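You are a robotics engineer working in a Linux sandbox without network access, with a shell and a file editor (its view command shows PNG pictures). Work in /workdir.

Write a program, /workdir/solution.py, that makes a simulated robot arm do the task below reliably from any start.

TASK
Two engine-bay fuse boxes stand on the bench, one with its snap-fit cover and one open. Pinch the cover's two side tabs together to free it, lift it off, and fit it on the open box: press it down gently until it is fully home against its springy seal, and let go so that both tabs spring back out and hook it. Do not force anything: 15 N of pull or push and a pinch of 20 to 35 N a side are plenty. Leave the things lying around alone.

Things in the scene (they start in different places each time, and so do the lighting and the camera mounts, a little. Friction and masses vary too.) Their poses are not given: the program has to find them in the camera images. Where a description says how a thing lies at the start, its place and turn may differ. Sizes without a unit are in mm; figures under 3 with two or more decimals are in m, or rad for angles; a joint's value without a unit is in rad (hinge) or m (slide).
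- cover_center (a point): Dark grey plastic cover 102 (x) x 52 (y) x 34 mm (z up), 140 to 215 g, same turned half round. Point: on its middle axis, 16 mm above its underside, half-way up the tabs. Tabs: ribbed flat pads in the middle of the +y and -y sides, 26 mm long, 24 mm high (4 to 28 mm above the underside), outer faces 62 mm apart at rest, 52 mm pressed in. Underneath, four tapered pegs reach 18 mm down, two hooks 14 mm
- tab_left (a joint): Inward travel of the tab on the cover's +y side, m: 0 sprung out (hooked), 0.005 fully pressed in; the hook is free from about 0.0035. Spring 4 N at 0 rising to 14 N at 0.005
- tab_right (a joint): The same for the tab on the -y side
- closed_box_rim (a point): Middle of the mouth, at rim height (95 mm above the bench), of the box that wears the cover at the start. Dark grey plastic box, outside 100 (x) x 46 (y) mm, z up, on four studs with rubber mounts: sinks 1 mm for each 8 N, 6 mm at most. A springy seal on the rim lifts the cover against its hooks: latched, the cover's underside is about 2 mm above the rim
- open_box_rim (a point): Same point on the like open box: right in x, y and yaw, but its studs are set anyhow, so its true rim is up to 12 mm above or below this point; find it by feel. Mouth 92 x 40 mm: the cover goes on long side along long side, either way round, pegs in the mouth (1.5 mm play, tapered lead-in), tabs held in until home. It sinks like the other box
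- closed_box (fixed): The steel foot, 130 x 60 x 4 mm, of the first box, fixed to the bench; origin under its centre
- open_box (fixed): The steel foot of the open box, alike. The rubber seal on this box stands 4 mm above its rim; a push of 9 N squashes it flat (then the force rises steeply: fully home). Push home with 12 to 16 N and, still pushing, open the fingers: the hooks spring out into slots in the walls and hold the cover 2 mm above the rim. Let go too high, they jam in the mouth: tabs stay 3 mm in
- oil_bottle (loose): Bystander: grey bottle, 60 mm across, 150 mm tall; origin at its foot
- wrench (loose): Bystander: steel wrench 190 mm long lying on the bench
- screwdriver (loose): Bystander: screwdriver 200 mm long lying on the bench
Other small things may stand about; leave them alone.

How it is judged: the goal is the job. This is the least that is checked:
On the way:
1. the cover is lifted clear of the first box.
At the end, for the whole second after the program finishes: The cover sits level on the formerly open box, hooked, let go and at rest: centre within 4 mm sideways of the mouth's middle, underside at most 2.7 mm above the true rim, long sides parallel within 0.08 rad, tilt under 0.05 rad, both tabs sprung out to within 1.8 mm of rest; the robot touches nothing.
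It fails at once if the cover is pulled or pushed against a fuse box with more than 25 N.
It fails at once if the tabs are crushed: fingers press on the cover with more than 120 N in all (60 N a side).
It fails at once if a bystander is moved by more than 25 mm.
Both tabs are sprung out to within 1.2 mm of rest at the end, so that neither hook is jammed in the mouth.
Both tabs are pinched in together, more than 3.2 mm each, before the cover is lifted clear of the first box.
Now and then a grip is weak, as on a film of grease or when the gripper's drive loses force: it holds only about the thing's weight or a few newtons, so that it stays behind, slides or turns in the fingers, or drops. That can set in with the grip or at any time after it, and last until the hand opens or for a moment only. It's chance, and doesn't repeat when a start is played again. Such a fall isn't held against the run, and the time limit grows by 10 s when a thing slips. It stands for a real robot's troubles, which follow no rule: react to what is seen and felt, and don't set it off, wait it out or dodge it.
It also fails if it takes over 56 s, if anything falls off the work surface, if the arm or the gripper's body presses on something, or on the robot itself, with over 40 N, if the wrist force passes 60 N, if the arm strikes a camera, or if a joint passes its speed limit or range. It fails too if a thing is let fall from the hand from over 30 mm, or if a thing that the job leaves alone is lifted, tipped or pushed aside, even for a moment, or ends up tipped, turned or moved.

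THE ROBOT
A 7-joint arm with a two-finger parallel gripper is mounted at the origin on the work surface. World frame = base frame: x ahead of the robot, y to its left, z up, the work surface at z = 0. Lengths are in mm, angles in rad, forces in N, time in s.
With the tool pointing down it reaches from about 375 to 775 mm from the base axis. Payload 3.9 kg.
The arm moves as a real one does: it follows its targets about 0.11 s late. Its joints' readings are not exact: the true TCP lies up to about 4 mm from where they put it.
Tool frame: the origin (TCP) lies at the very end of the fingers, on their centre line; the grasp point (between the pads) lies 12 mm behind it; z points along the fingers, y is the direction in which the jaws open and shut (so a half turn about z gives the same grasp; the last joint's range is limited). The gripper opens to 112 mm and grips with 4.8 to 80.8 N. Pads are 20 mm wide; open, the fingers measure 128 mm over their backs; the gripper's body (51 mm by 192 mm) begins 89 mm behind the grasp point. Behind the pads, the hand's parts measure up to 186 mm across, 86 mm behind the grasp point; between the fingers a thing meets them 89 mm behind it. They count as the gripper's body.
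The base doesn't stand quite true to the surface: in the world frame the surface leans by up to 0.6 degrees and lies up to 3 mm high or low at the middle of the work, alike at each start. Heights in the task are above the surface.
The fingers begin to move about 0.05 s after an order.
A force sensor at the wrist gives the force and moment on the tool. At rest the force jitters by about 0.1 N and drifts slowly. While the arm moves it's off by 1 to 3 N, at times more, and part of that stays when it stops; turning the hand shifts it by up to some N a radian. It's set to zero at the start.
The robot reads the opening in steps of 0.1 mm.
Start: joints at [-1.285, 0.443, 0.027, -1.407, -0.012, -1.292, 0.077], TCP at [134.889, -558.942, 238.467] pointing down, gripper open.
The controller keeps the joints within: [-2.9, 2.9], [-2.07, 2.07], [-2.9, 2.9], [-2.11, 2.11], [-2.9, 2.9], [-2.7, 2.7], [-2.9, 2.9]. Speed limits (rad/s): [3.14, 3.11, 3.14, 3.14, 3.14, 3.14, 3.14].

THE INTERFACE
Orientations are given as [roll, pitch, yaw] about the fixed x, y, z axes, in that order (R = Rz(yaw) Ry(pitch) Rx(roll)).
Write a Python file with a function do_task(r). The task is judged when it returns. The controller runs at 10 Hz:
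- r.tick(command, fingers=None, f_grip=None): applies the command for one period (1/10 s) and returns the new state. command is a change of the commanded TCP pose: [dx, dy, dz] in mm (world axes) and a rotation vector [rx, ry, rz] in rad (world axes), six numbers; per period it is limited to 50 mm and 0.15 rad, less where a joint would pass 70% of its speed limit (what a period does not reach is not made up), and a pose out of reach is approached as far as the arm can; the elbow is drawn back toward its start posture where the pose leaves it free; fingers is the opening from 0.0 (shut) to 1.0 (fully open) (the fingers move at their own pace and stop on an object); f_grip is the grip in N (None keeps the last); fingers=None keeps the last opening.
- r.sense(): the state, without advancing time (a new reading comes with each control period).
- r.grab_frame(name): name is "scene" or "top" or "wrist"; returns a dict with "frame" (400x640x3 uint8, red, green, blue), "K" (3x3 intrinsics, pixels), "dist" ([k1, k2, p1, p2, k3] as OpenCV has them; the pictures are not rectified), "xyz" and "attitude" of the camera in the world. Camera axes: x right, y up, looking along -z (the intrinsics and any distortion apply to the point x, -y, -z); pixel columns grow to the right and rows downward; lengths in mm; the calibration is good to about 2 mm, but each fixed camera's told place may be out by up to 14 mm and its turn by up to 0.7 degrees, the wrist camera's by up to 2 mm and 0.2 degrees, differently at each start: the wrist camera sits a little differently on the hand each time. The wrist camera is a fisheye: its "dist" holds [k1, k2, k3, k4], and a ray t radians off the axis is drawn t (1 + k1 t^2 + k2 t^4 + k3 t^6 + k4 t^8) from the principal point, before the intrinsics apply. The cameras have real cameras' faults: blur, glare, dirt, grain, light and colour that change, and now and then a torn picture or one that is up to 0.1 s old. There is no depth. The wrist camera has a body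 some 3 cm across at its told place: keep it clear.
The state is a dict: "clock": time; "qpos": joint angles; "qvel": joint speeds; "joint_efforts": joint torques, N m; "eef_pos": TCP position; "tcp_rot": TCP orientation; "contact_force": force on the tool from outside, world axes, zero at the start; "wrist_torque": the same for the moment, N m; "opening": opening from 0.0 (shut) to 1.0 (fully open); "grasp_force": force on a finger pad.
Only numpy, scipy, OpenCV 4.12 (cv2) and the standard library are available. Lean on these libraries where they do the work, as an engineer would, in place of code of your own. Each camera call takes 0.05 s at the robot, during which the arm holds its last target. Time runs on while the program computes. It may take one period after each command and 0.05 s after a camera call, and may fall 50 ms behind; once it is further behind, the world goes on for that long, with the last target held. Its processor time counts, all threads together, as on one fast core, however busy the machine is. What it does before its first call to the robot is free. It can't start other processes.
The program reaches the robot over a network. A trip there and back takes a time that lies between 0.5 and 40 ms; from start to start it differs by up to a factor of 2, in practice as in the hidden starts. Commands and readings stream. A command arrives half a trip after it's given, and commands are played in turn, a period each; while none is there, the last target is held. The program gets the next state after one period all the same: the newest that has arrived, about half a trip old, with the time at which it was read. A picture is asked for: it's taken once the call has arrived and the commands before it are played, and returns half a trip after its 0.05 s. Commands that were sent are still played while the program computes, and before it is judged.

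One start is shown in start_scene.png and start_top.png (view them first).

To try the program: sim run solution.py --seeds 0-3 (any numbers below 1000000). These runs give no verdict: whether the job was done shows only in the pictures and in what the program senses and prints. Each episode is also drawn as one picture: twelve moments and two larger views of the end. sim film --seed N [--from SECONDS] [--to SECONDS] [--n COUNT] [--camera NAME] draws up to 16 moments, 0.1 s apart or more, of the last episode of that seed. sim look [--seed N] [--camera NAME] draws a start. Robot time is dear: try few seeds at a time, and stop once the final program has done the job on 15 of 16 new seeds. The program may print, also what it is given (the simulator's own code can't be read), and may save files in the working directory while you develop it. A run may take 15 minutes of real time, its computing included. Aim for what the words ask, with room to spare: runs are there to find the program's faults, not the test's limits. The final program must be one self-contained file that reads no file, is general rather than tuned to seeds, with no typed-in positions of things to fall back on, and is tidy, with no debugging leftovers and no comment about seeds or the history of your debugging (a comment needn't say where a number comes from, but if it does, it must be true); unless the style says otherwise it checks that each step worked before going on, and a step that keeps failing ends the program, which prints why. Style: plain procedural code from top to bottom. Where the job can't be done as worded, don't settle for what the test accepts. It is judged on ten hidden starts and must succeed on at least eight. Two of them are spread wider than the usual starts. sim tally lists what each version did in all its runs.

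```bash
cd /workdir; ls -la; sim --help; nproc
```

View /workdir/start_scene.png

View /workdir/start_top.png

```text
total 752
drwxr-xr-x  3 agent agent   4096 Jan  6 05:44 .
drwxr-xr-x 23 root  root    4096 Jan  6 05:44 ..
drwxr-xr-x  2 agent agent   4096 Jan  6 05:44 pics
-rw-r--r--  1 agent agent 349086 Jan  1  1970 start_scene.png
-rw-r--r--  1 agent agent 402021 Jan  1  1970 start_top.png
usage: sim [-h] {run,look,film,tally} ...

positional arguments:
  {run,look,film,tally}

options:
  -h, --help            show this help message and exit
4
```

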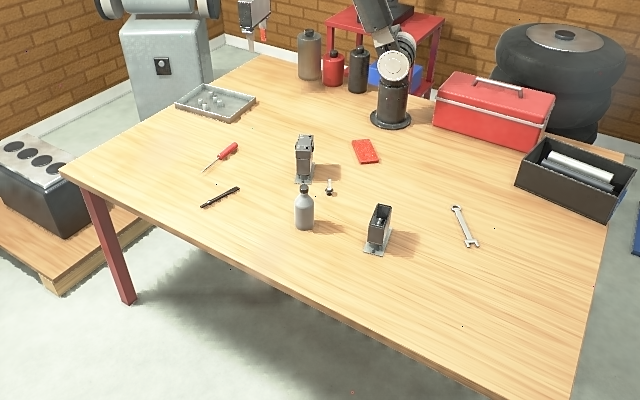

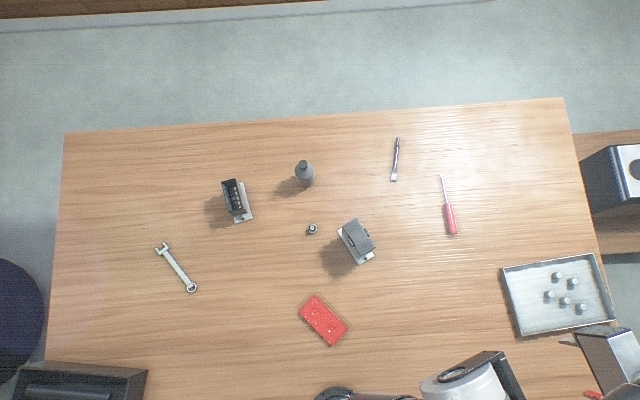

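```bash
cd /workdir; for c in run look film tally; do sim $c --help; done; ls pics; sim tally; python3 -c "import cv2,scipy,numpy;print(cv2.__version__,scipy.__version__,numpy.__version__)"; python3 -c "import matplotlib"
```

```bash
cd /workdir; for s in 1 2 3 4 5 6; do sim look --seed $s --camera top; done; sim look --seed 1 --camera wrist; ls pics
```

```text
usage: sim run [-h] [--seeds SEEDS] [--film] program

positional arguments:
  program

options:
  -h, --help     show this help message and exit
  --seeds SEEDS
  --film
usage: sim look [-h] [--seed SEED] [--camera CAMERA]

options:
  -h, --help       show this help message and exit
  --seed SEED
  --camera CAMERA
usage: sim film [-h] [--seed SEED] [--from START] [--to STOP] [--n N]
                [--camera CAMERA]

options:
  -h, --help       show this help message and exit
  --seed SEED
  --from START
  --to STOP
  --n N
  --camera CAMERA
usage: sim tally [-h] [program]

positional arguments:
  program

options:
  -h, --help  show this help message and exit
no runs yet
4.12.0 1.16.1 2.3.5
Traceback (most recent call last):
  File "<string>", line 1, in <module>
    import matplotlib
ModuleNotFoundError: No module named 'matplotlib'
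```

```text
picture: /workdir/pics/look_1.png
picture: /workdir/pics/look_2.png
picture: /workdir/pics/look_3.png
picture: /workdir/pics/look_4.png
picture: /workdir/pics/look_5.png
picture: /workdir/pics/look_6.png
picture: /workdir/pics/look_7.png
look_1.png
look_2.png
look_3.png
look_4.png
look_5.png
look_6.png
look_7.png
```

```bash
cd /workdir; python3 -c "
import cv2,numpy as np
a=[cv2.imread(f'pics/look_{i}.png') for i in range(1,8)]
print([x.shape for x in a])
cv2.imwrite('m.png',np.vstack([np.hstack(a[i:i+2]) for i in (0,2,4)]))"
```

View /workdir/m.png

View /workdir/pics/look_7.png

```text
[(400, 640, 3), (400, 640, 3), (400, 640, 3), (400, 640, 3), (400, 640, 3), (400, 640, 3), (400, 640, 3)]
```

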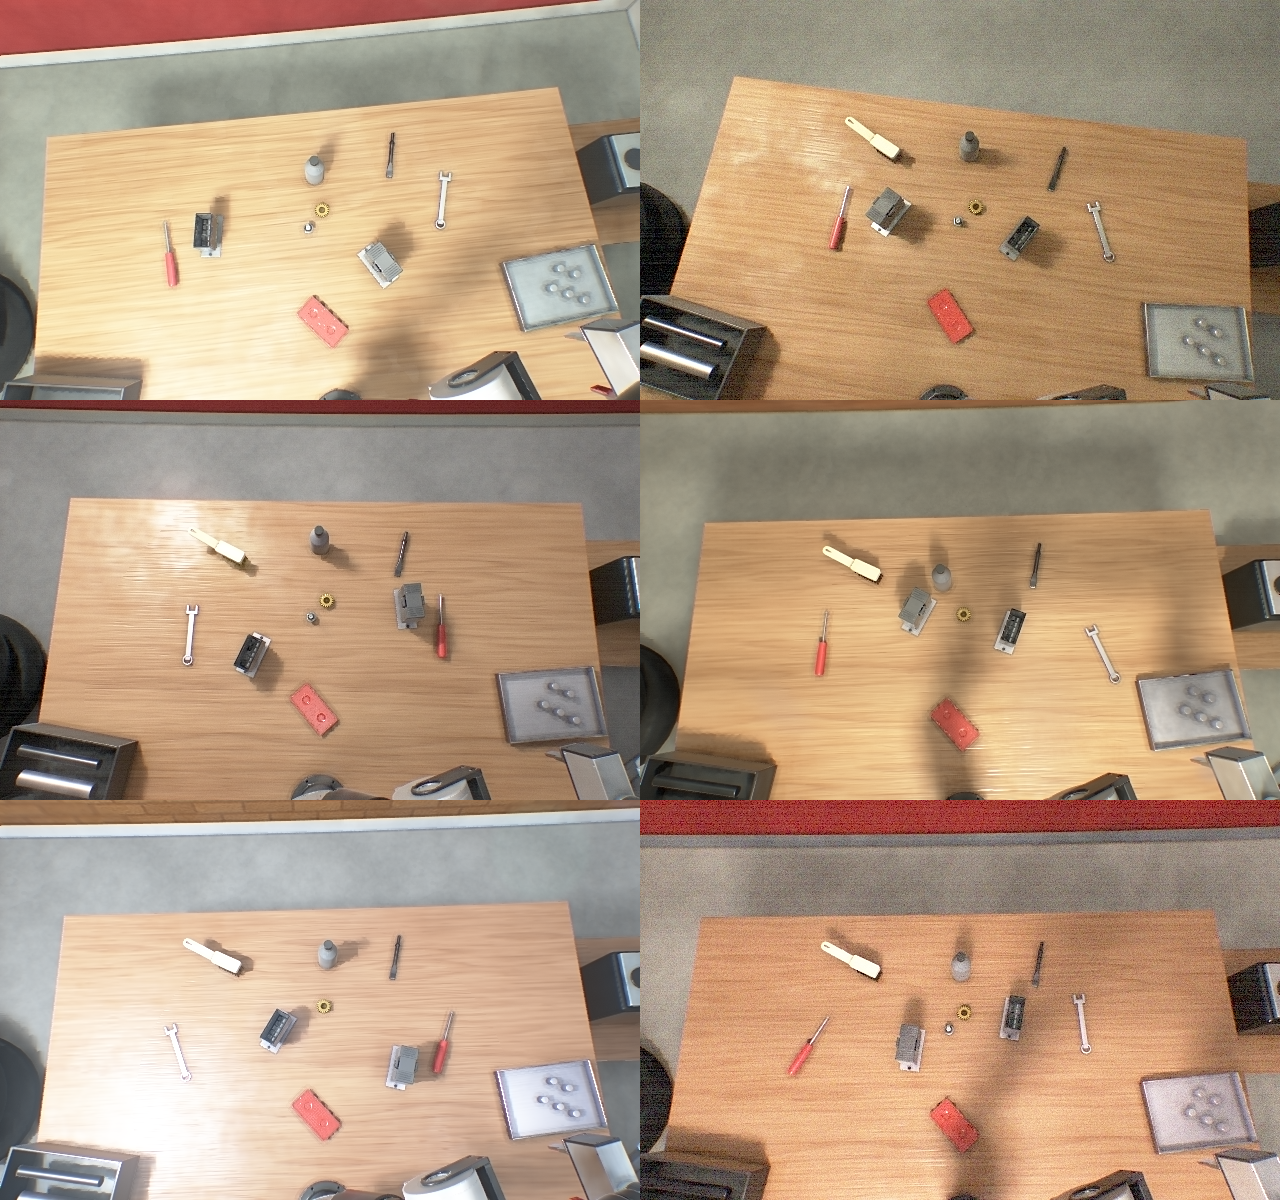

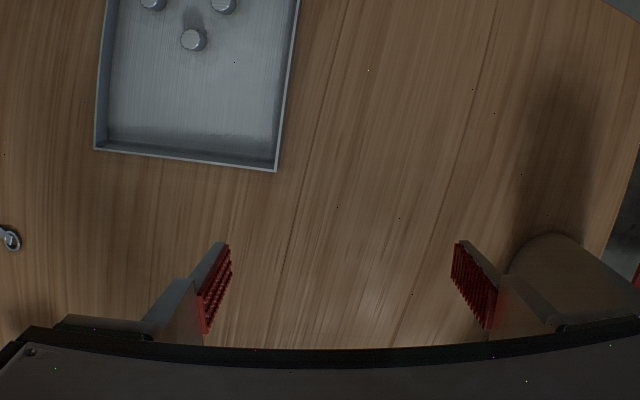

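```bash
cd /workdir; mkdir -p data; cat > grab.py <<'E'
import pickle, numpy as np, os
def do_task(r):
    s=r.sense()
    d={n:r.grab_frame(n) for n in ("top","scene","wrist")}
    d['top2']=r.grab_frame('top')
    d['state']=s
    n=len([f for f in os.listdir('data') if f.startswith('g')])
    import time
    pickle.dump(d,open('data/g%d.pkl'%int(abs(d['top']['xyz'][0]*1000)),'wb'))
    np.set_printoptions(precision=4,suppress=True)
    print(int(abs(d['top']['xyz'][0]*1000)))
    print(s)
    for n in ("top","scene","wrist"):
        print(n,{k:v for k,v in d[n].items() if k!='frame'})
E
time sim run grab.py --seeds 0-1; ls data pics
```

```text
seed 0: ran (1.59 s)
  peaks (forces smoothed over 0.04 s; joint_speed as a share of its limit): {'wrist_N': 0.14, 'joint_speed': 0.0}
  printed:
    323278
    {'clock': 0.0, 'qpos': array([-1.2851,  0.4435,  0.0275, -1.408 , -0.0121, -1.2917,  0.077 ]), 'qvel': array([-0.0007, -0.0002, -0.0007, -0.    ,  0.0004,  0.0011, -0.0002]), 'joint_efforts': array([ -0.1528, -33.1104,  -1.5875,  17.7893,  -0.7345,  -0.0097,
             0.0156]), 'eef_pos': array([ 134.8734, -558.5712,  237.8369]), 'tcp_rot': array([-3.1415,  0.0014, -1.3339]), 'contact_force': array([0., 0., 0.]), 'wrist_torque': array([-0.0034, -0.0022, -0.0052]), 'grasp_force': 0.0, 'opening': 1.0005173951828725}
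    top {'K': array([[397.3,   0. , 322.7],
           [  0. , 397.3, 207.2],
           [  0. ,   0. ,   1. ]]), 'dist': array([0.0292, 0.    , 0.    , 0.    , 0.    ]), 'xyz': array([ 323.2786,    6.9045, 1241.0551]), 'attitude': array([ 0.2297, -0.01  , -1.5551])}
    scene {'K': array([[490.84,   0.  , 316.42],
           [  0.  , 490.84, 177.2 ],
           [  0.  ,   0.  ,   1.  ]]), 'dist': array([0., 0., 0., 0., 0.]), 'xyz': array([1633.7351,  655.7579, 1068.2483]), 'attitude': array([ 0.9061, -0.0037,  2.1267])}
    wrist {'K': array([[419.3,   0. , 319.5],
           [  0. , 419. , 199.5],
           [  0. ,   0. ,   1. ]]), 'dist': array([-0.012,  0.   ,  0.   ,  0.   ]), 'xyz': array([ 167.7311, -638.6609,  429.5111]), 'attitude': array([-0.279 ,  0.0001, -2.9042])}
seed 1: ran (1.57 s)
  peaks (forces smoothed over 0.04 s; joint_speed as a share of its limit): {'wrist_N': 0.14, 'joint_speed': 0.0}
  printed:
    312938
    {'clock': 0.0, 'qpos': array([-1.2851,  0.4435,  0.0275, -1.408 , -0.0121, -1.2916,  0.077 ]), 'qvel': array([-0.0006,  0.    ,  0.0005,  0.0005,  0.0005,  0.0006, -0.    ]), 'joint_efforts': array([ -0.1505, -33.0934,  -1.5793,  17.8096,  -0.7193,  -0.0032,
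             0.0154]), 'eef_pos': array([ 134.8745, -558.5806,  237.8131]), 'tcp_rot': array([-3.1415,  0.0014, -1.3339]), 'contact_force': array([0., 0., 0.]), 'wrist_torque': array([ 0.0051, -0.0117,  0.0034]), 'grasp_force': 0.0, 'opening': 1.0005173951828725}
    top {'K': array([[397.3,   0. , 322.7],
           [  0. , 397.3, 207.2],
           [  0. ,   0. ,   1. ]]), 'dist': array([0.0292, 0.    , 0.    , 0.    , 0.    ]), 'xyz': array([ 312.9386,   30.4344, 1216.3488]), 'attitude': array([ 0.2385,  0.0004, -1.6777])}
    scene {'K': array([[490.84,   0.  , 316.42],
           [  0.  , 490.84, 177.2 ],
           [  0.  ,   0.  ,   1.  ]]), 'dist': array([0., 0., 0., 0., 0.]), 'xyz': array([1621.405 ,  678.7931, 1060.7711]), 'attitude': array([0.8884, 0.0245, 2.1464])}
    wrist {'K': array([[419.3,   0. , 319.5],
           [  0. , 419. , 199.5],
           [  0. ,   0. ,   1. ]]), 'dist': array([-0.012,  0.   ,  0.   ,  0.   ]), 'xyz': array([ 167.7288, -638.6611,  429.5113]), 'attitude': array([-0.279 ,  0.0001, -2.9042])}
2 run
data:
g312938.pkl
g323278.pkl

pics:
look_1.png
look_2.png
look_3.png
look_4.png
look_5.png
look_6.png
look_7.png

real	0m5.862s
user	0m0.028s
sys	0m0.008s
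```

```bash
cd /workdir; cat > lib.py <<'E'
import numpy as np, cv2, pickle
from scipy.spatial.transform import Rotation as Rot
FLIP=np.diag([1.,-1,-1])
def camR(f): return Rot.from_euler('xyz',f['attitude']).as_matrix()@FLIP
def back(f,uv,z):
    p=np.array(uv,float).reshape(-1,1,2)
    n=(cv2.fisheye.undistortPoints(p,f['K'],f['dist']) if len(f['dist'])==4 else cv2.undistortPoints(p,f['K'],f['dist'])).reshape(-1,2)
    d=np.c_[n,np.ones(len(n))]@camR(f).T
    return f['xyz']+d*((z-f['xyz'][2])/d[:,2:3])
E
python3 -c "
from lib import *
d=pickle.load(open('data/g312938.pkl','rb'))
f=d['top']
print(back(f,[[203,222],[381,258],[314,160]],110))
s=d['state'];R=Rot.from_euler('xyz',s['tcp_rot']).as_matrix()
print(R.T@(d['wrist']['xyz']-s['eef_pos']), R.T@camR(d['wrist']))
cv2.imwrite('m.png',cv2.resize(f['frame'][130:330,150:470,::-1],None,fx=4,fy=4,interpolation=cv2.INTER_CUBIC))
"
```

View /workdir/m.png

```text
[[ 573.71064146  343.98741469  110.        ]
 [ 418.78678579 -143.2149734   110.        ]
 [ 725.59120739   12.44806201  110.        ]]
[  85.28250373  -13.15613743 -191.81851356] [[ 5.35783097e-04 -9.61733243e-01 -2.73987010e-01]
 [ 9.99999856e-01  5.10443466e-04  1.63776268e-04]
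 [-1.76542027e-05 -2.73987058e-01  9.61733379e-01]]
```

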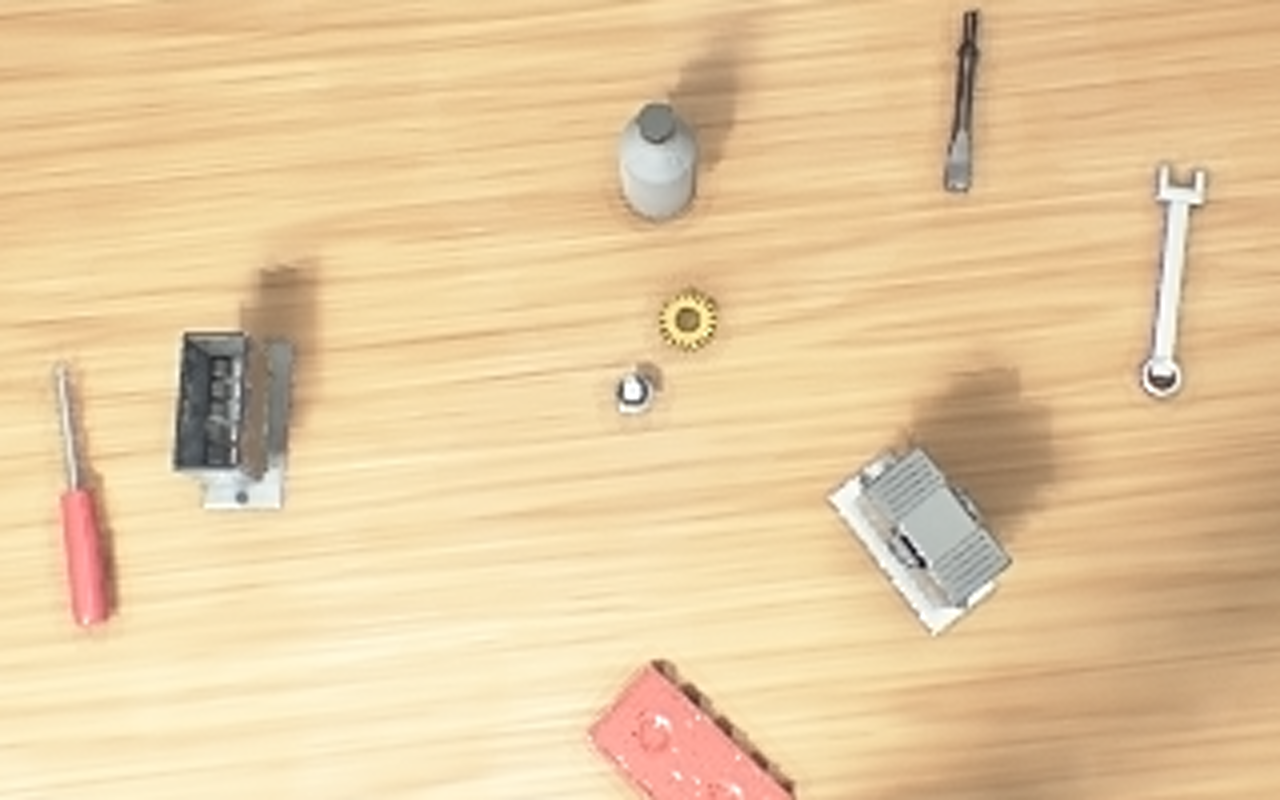

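```bash
cd /workdir; cat > ex1.py <<'E'
import pickle, numpy as np
from scipy.spatial.transform import Rotation as Rot
def do_task(r):
    s=r.sense(); P=s['eef_pos'].copy(); R=Rot.from_euler('xyz',s['tcp_rot'])
    out=[]
    def go(p,yaw,v=300):
        nonlocal P,R
        p=np.array(p,float); Rg=Rot.from_euler('xyz',[np.pi,0,yaw]); dr=(Rg*R.inv()).as_rotvec(); dp=p-P
        n=int(max(3,np.ceil(15*np.linalg.norm(dp)/v),np.ceil(15*np.linalg.norm(dr)/1.0)))
        t=np.linspace(0,1,n+1); w=np.diff(t*t*(3-2*t))
        for k in w: s=r.tick(np.r_[dp*k,dr*k])
        P=p;R=Rg
        for i in range(5):
            s=r.tick(np.zeros(6)); print('  ',round(s['clock'],2),(s['eef_pos']-P).round(2),s['contact_force'].round(2))
        f=r.grab_frame('wrist'); f['state']=s; out.append(f); print(s['qpos'].round(2),s['tcp_rot'])
    go([419,-143,230],0.5)
    go([419,-143,160],0.5)
    go([385,-160,160],0.5)
    go([419,-143,230],0.5)
    go([574,344,230],-0.1)
    go([574,344,160],-0.1)
    go([530,348,130],-0.1)
    pickle.dump(out,open('data/ex1.pkl','wb'))
E
sim run ex1.py --seeds 1; python3 -c "
from lib import *
o=pickle.load(open('data/ex1.pkl','rb'))
a=[o[i]['frame'][...,::-1] for i in (0,1,2,4,5,6)]
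cv2.imwrite('m.png',np.vstack([np.hstack(a[i:i+2]) for i in (0,2,4)]))"
```

View /workdir/m.png

```text
seed 1: ran (12.49 s)
  peaks (forces smoothed over 0.04 s; joint_speed as a share of its limit): {'wrist_N': 1.88, 'joint_speed': 0.29}
  printed:
       2.89 [0.97 0.68 0.7 ] [0.09 8.95 0.08]
       2.99 [ 0.91 -0.3   0.65] [-0.26  8.6  -0.07]
       3.09 [ 0.41 -1.16  0.72] [-0.13  8.83 -0.14]
       3.19 [ 0.11 -1.7   0.8 ] [ 0.18  8.74 -0.15]
       3.29 [ 0.05 -1.33  0.77] [ 0.28  9.02 -0.2 ]
    [-0.45  0.14  0.24 -1.84 -0.04 -1.16 -0.7 ] [ 3.13911044e+00 -9.72137959e-05  5.01123140e-01]
       3.86 [0.81 1.07 4.44] [-0.13  8.88 -1.88]
       3.96 [0.77 0.5  1.27] [-0.04  8.78 -0.49]
       4.06 [ 0.64 -0.13  1.35] [0.28 8.96 0.15]
       4.16 [-0.   -0.67  1.46] [0.19 8.79 0.46]
       4.26 [-0.92 -1.11  0.88] [ 0.18  8.46 -0.01]
    [-0.36  0.23  0.14 -1.93 -0.04 -0.98 -0.7 ] [3.13996121e+00 1.10733593e-03 5.01228976e-01]
       4.73 [ 2.54  2.04 -0.75] [-0.8   8.22  0.53]
       4.83 [ 0.31 -0.35  0.37] [0.42 8.78 0.6 ]
       4.93 [-0.78 -1.73  0.38] [0.06 8.39 0.19]
       5.03 [-1.39 -1.78  0.47] [0.14 8.48 0.2 ]
       5.13 [-1.72 -1.12  0.52] [0.42 8.75 0.2 ]
    [-0.35  0.2   0.06 -1.98 -0.01 -0.96 -0.79] [-3.14121084e+00 -8.00653760e-04  4.97070393e-01]
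       5.7 [-0.91 -3.7  -3.95] [0.6  8.7  1.06]
       5.8 [ 0.14 -1.46 -1.01] [0.25 8.62 0.19]
       5.9 [ 0.31  0.47 -0.65] [-0.07  9.17 -0.1 ]
       6.0 [ 0.36  0.61 -0.11] [-0.4   8.43  0.19]
       6.1 [0.13 0.   0.41] [-0.04  8.74  0.08]
    [-0.28  0.18  0.05 -1.8  -0.01 -1.16 -0.73] [ 3.14158465e+00 -1.51552478e-03  4.99880084e-01]
       8.87 [-0.44 -0.89  2.25] [1.77 6.02 0.19]
       8.97 [-0.55  0.32  1.5 ] [ 1.79  5.87 -0.02]
       9.07 [-0.73  1.16  1.33] [1.91 5.99 0.03]
       9.17 [-0.43  0.94  1.23] [1.82 5.93 0.09]
       9.27 [ 0.36 -0.45  1.1 ] [1.98 6.14 0.  ]
    [ 0.51  0.63  0.17 -1.11 -0.11 -1.4   0.76] [ 3.14017536 -0.00343957 -0.09972583]
       9.84 [ 0.24 -0.61  4.41] [ 2.12  5.64 -0.95]
       9.94 [ 0.29 -0.38  1.17] [ 1.68  6.01 -0.28]
       10.04 [ 0.5  -0.08  1.07] [ 2.01  5.9  -0.02]
       10.14 [ 0.32 -0.22  0.9 ] [1.96 5.84 0.06]
       10.24 [ 0.24 -0.28  0.86] [1.96 5.97 0.12]
    [ 0.52  0.68  0.13 -1.22 -0.09 -1.25  0.76] [ 3.14153518e+00 -1.57979987e-03 -1.00177495e-01]
       10.71 [ 1.2  -1.25 -2.21] [ 0.32  5.82 -0.41]
       10.81 [-1.28 -0.33 -2.84] [ 1.5   6.36 -0.24]
       10.91 [-0.36 -0.64 -1.8 ] [2.31 6.16 0.2 ]
       11.01 [-0.03 -1.02 -1.  ] [ 1.98  5.95 -0.05]
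       11.11 [-0.1  -1.02 -0.39] [2.07 6.13 0.06]
    [ 0.58  0.64  0.09 -1.38 -0.06 -1.13  0.79] [ 3.14023545e+00 -1.41940930e-06 -1.01130509e-01]
seed 1 drawn, picture: /workdir/pics/film_3_1.png
1 run
```

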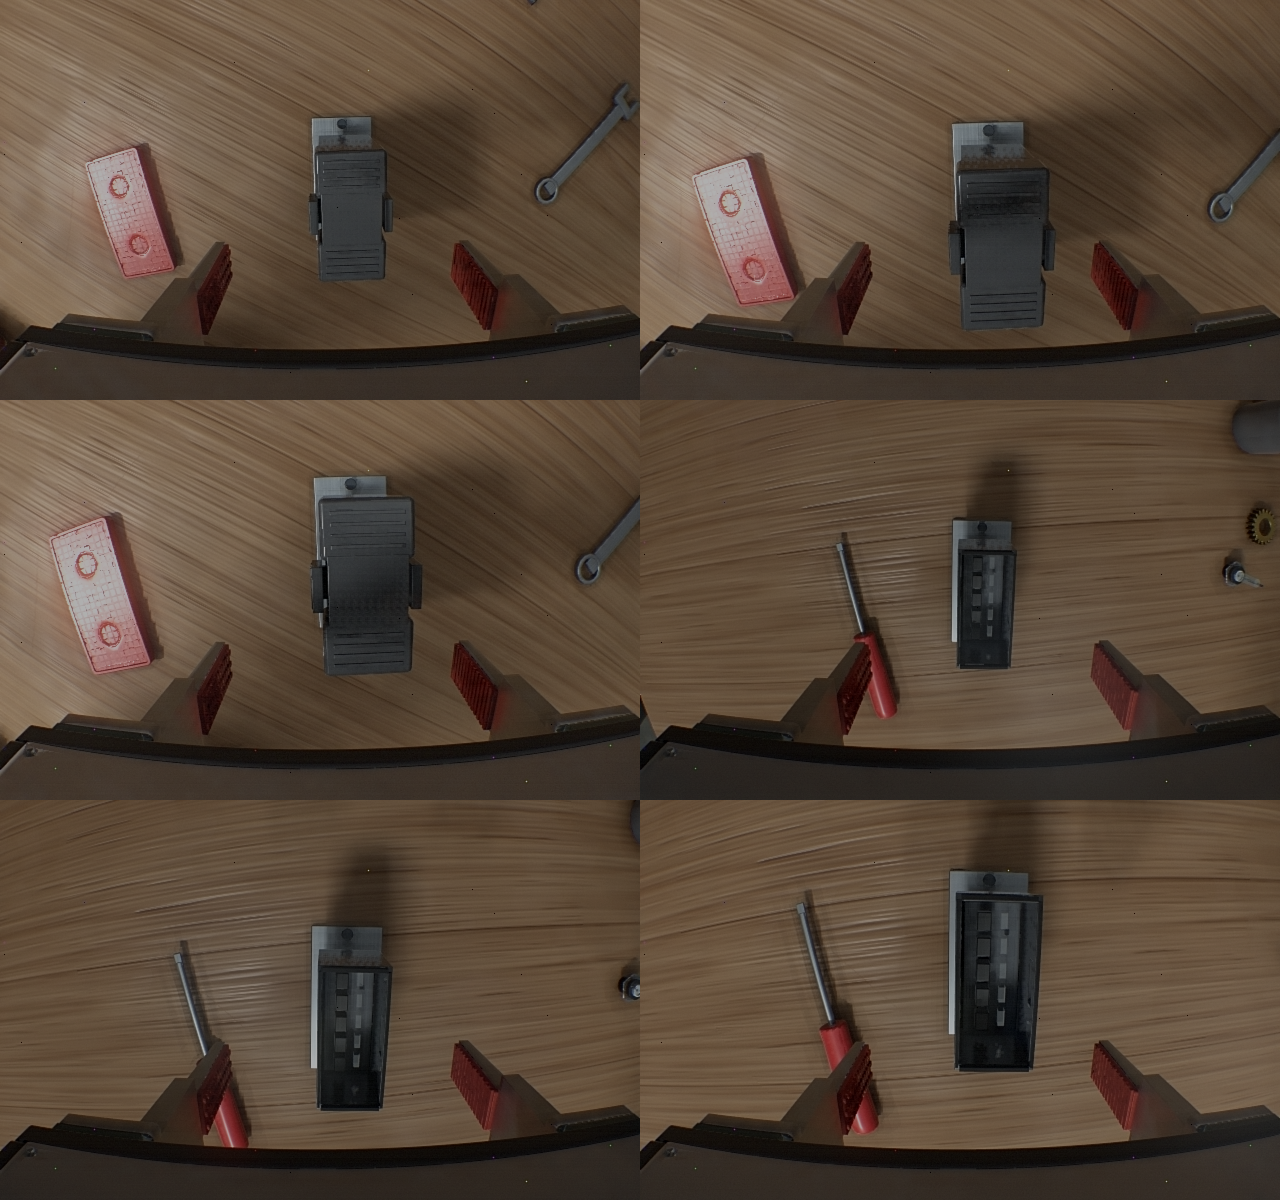

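```bash
cd /workdir; python3 -c "
from lib import *
o=pickle.load(open('data/ex1.pkl','rb'))
def z(i): 
    a=o[i]['frame'][60:300,280:440,::-1]
    a=(255*(a/255.)**0.6).astype(np.uint8)
    return cv2.resize(a,None,fx=4.5,fy=4.5,interpolation=cv2.INTER_CUBIC)
cv2.imwrite('m.png',np.hstack([z(2),z(6)]))"
```

View /workdir/m.png

View /workdir/pics/film_3_1.png

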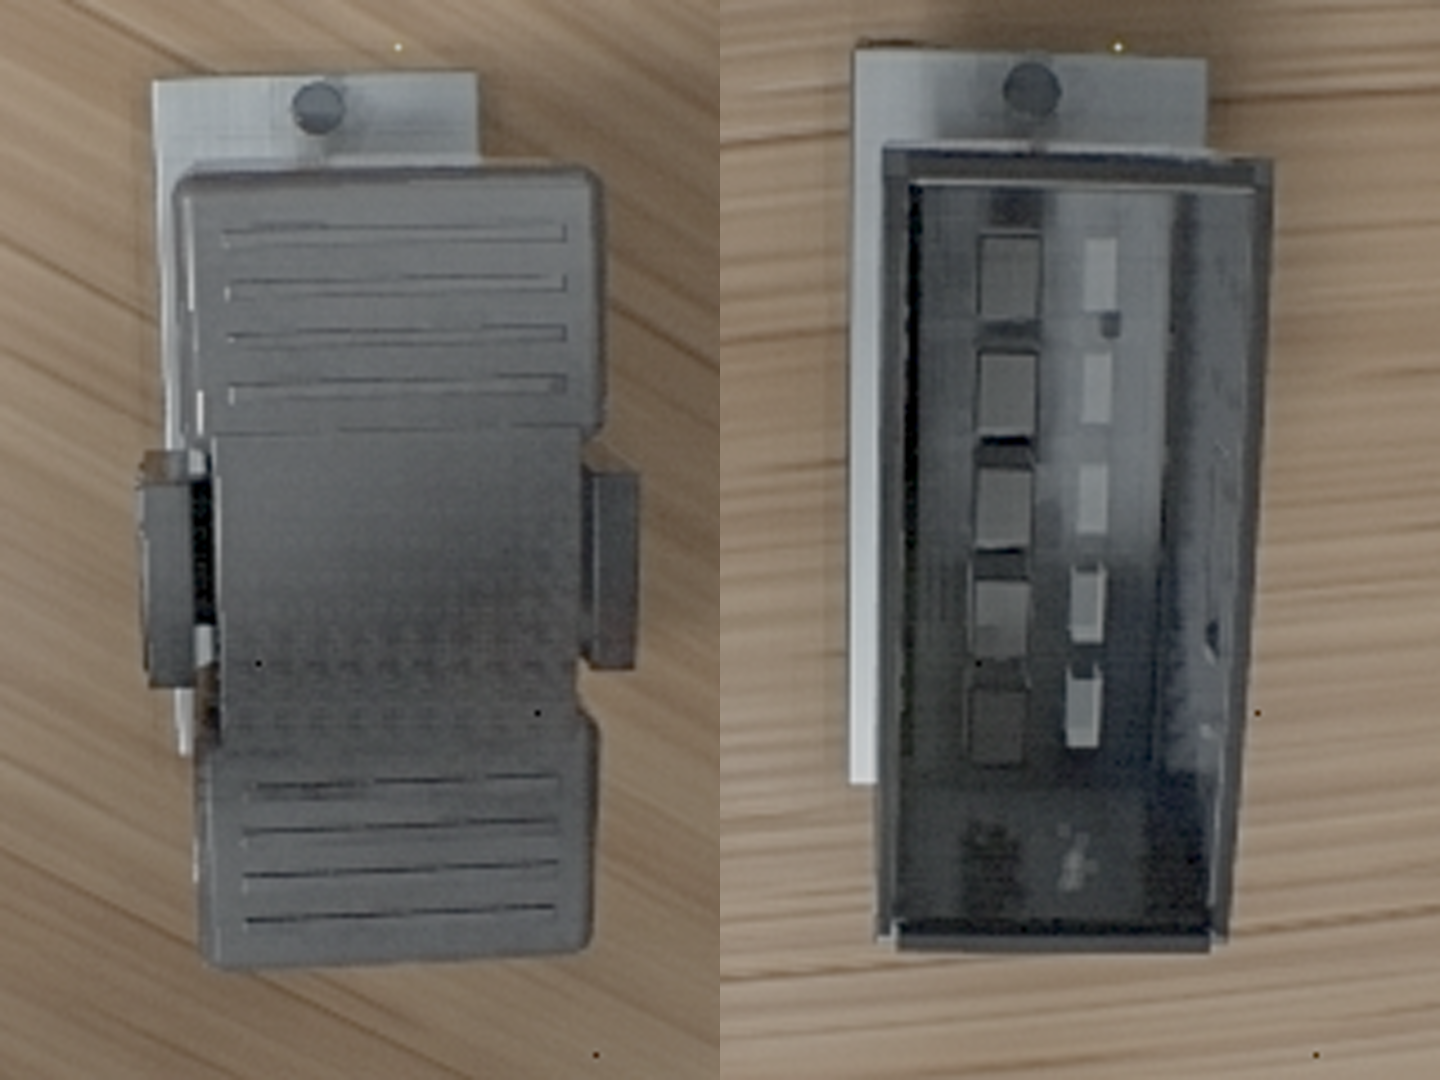

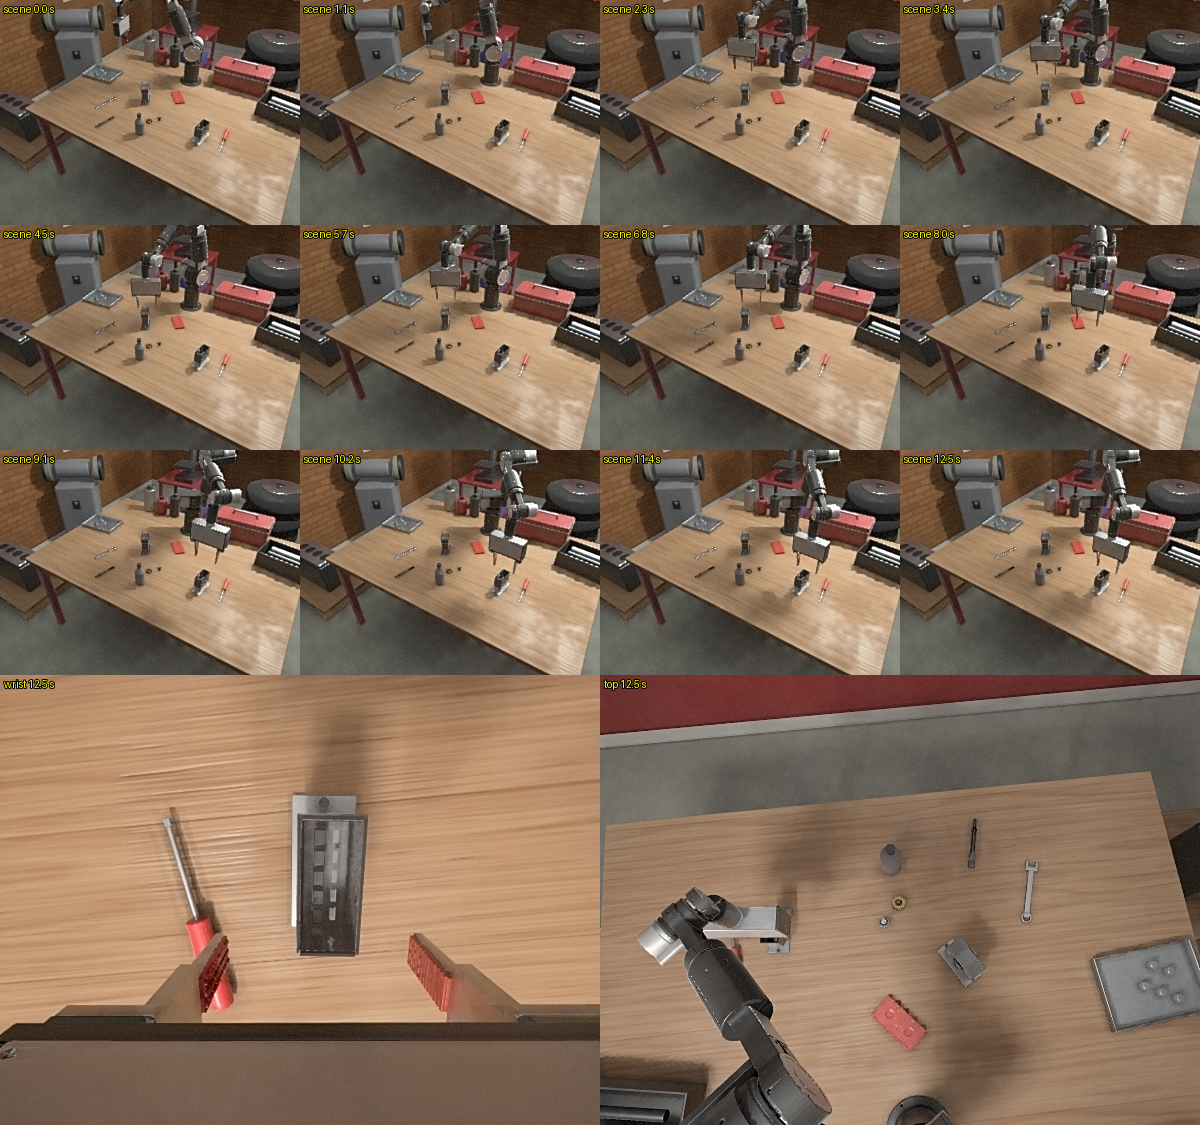

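```bash
cd /workdir; cat > grab.py <<'E'
import pickle
def do_task(r):
    d={n:r.grab_frame(n) for n in ("top","scene")}
    k=int(abs(d['top']['xyz'][0]*1000))
    pickle.dump(d,open('data/g%d.pkl'%k,'wb')); print(k)
E
sim run grab.py --seeds 2-13 | grep -E "^    [0-9]"|tr '\n' ' '
cat > seg.py <<'E'
from lib import *
import glob
out=[]
for fn in sorted(glob.glob('data/g*.pkl')):
    f=pickle.load(open(fn,'rb'))['top']
    X,Y=np.meshgrid(np.arange(900,250,-3.),np.arange(520,-520,-3.),indexing='ij')
    P=np.stack([X,Y,0*X+60],-1).reshape(-1,3)
    uv=cv2.projectPoints((P-f['xyz'])@camR(f),np.zeros(3),np.zeros(3),f['K'],f['dist'])[0].reshape(*X.shape,2).astype(np.float32)
    out.append(cv2.remap(f['frame'],uv,None,cv2.INTER_LINEAR)[...,::-1])
out+= [out[0]*0]*(16-len(out))
cv2.imwrite('m.png',np.vstack([np.hstack(out[i:i+4]) for i in range(0,16,4)]))
E
python3 seg.py
```

View /workdir/m.png

```text
    317689     345415     331106     320690     309182     295706     316561     336729     313868     323783     321139     340772
```

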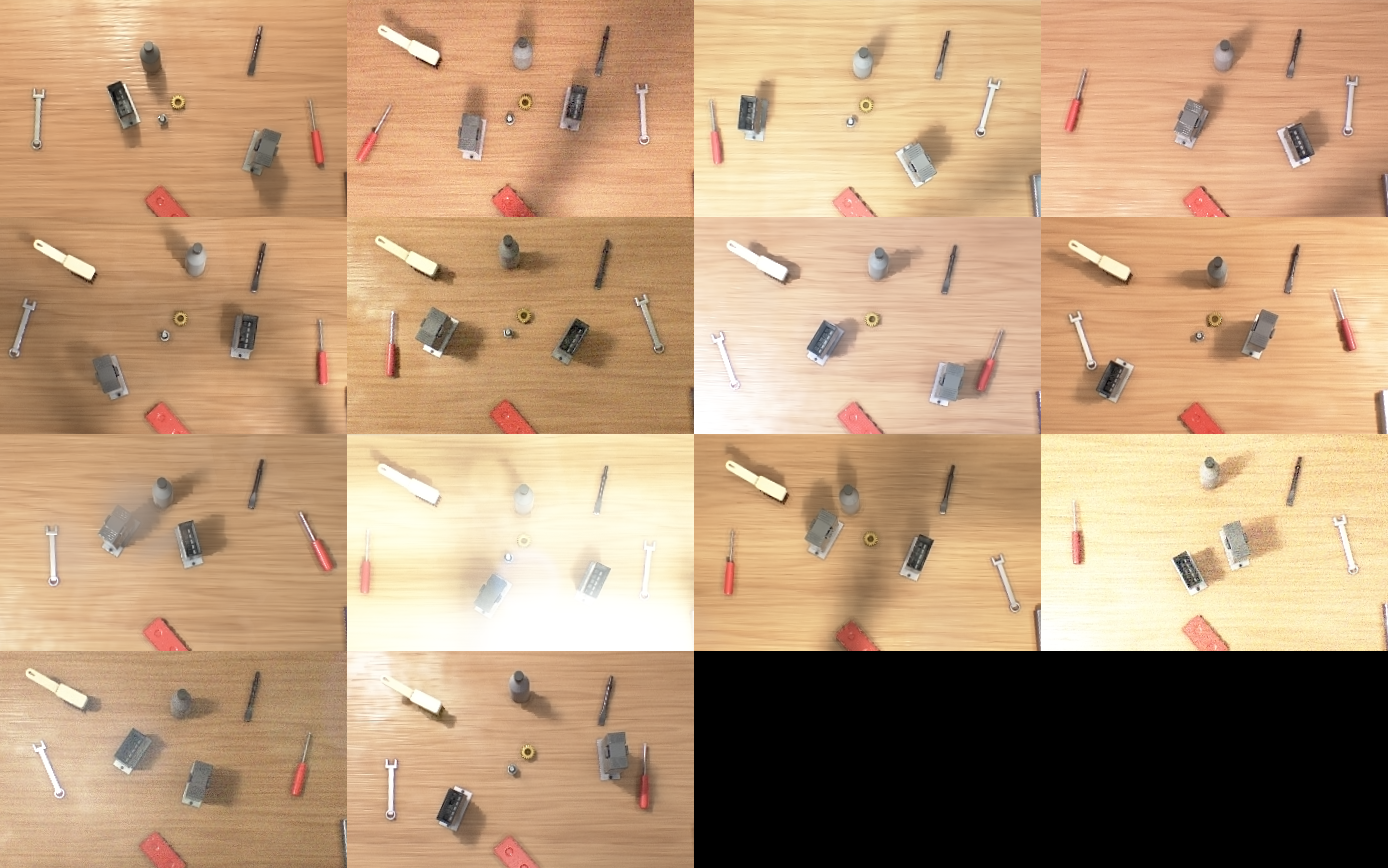

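```bash
cd /workdir; cat >> lib.py <<'E'
def project(f,P):
    c=(np.asarray(P,float)-f['xyz'])@camR(f)
    n=c[...,:2]/c[...,2:]; r=np.maximum(np.hypot(n[...,0],n[...,1]),1e-9); d=f['dist']
    if len(d)==4:
        t=np.arctan(r); s=t*(1+d[0]*t**2)/r
    else: s=1+d[0]*r*r
    return (n*s[...,None]*np.diag(f['K'])[:2]+f['K'][:2,2]).astype(np.float32)
E
cat > seg.py <<'E'
from lib import *
import glob,time
out=[]
S=4.
X,Y=np.meshgrid(np.arange(250,900,S),np.arange(-560,560,S),indexing='ij')
def grey(f):
    im=cv2.GaussianBlur(f['frame'],(0,0),0.8)
    bg=cv2.resize(cv2.medianBlur(cv2.resize(im,None,fx=.25,fy=.25,interpolation=cv2.INTER_AREA),21),(640,400)).astype(np.float32)
    im=im.astype(np.float32)
    c=lambda a:np.log((a[...,0]+10)/(a[...,2]+10))
    return np.clip((c(bg)-c(im))/(np.maximum(c(bg),0)+0.08),0,1)
def rect(yaw,a,b,n=25):
    u,v=np.meshgrid(np.arange(-n,n+1)*S,np.arange(-n,n+1)*S,indexing='ij')
    p=u*np.cos(yaw)+v*np.sin(yaw);q=-u*np.sin(yaw)+v*np.cos(yaw)
    return (np.clip((a-abs(p))/S+.5,0,1)*np.clip((b-abs(q))/S+.5,0,1)).astype(np.float32)
for fn in sorted(glob.glob('data/g*.pkl')):
    d=pickle.load(open(fn,'rb'))
    row=[]
    for cam in ('top','scene'):
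        f=d[cam]; g=grey(f)
        G=np.mean([cv2.remap(g,project(f,np.stack([X,Y,0*X+z],-1)),None,cv2.INTER_LINEAR) for z in (60,)],0)
        row.append(G)
    out.append((np.clip(np.hstack(row),0,1)*255).astype(np.uint8))
out+= [out[0]*0]*(15-len(out))
cv2.imwrite('m.png',np.vstack([np.hstack(out[i:i+3]) for i in range(0,15,3)]))
E
python3 seg.py
```

View /workdir/m.png

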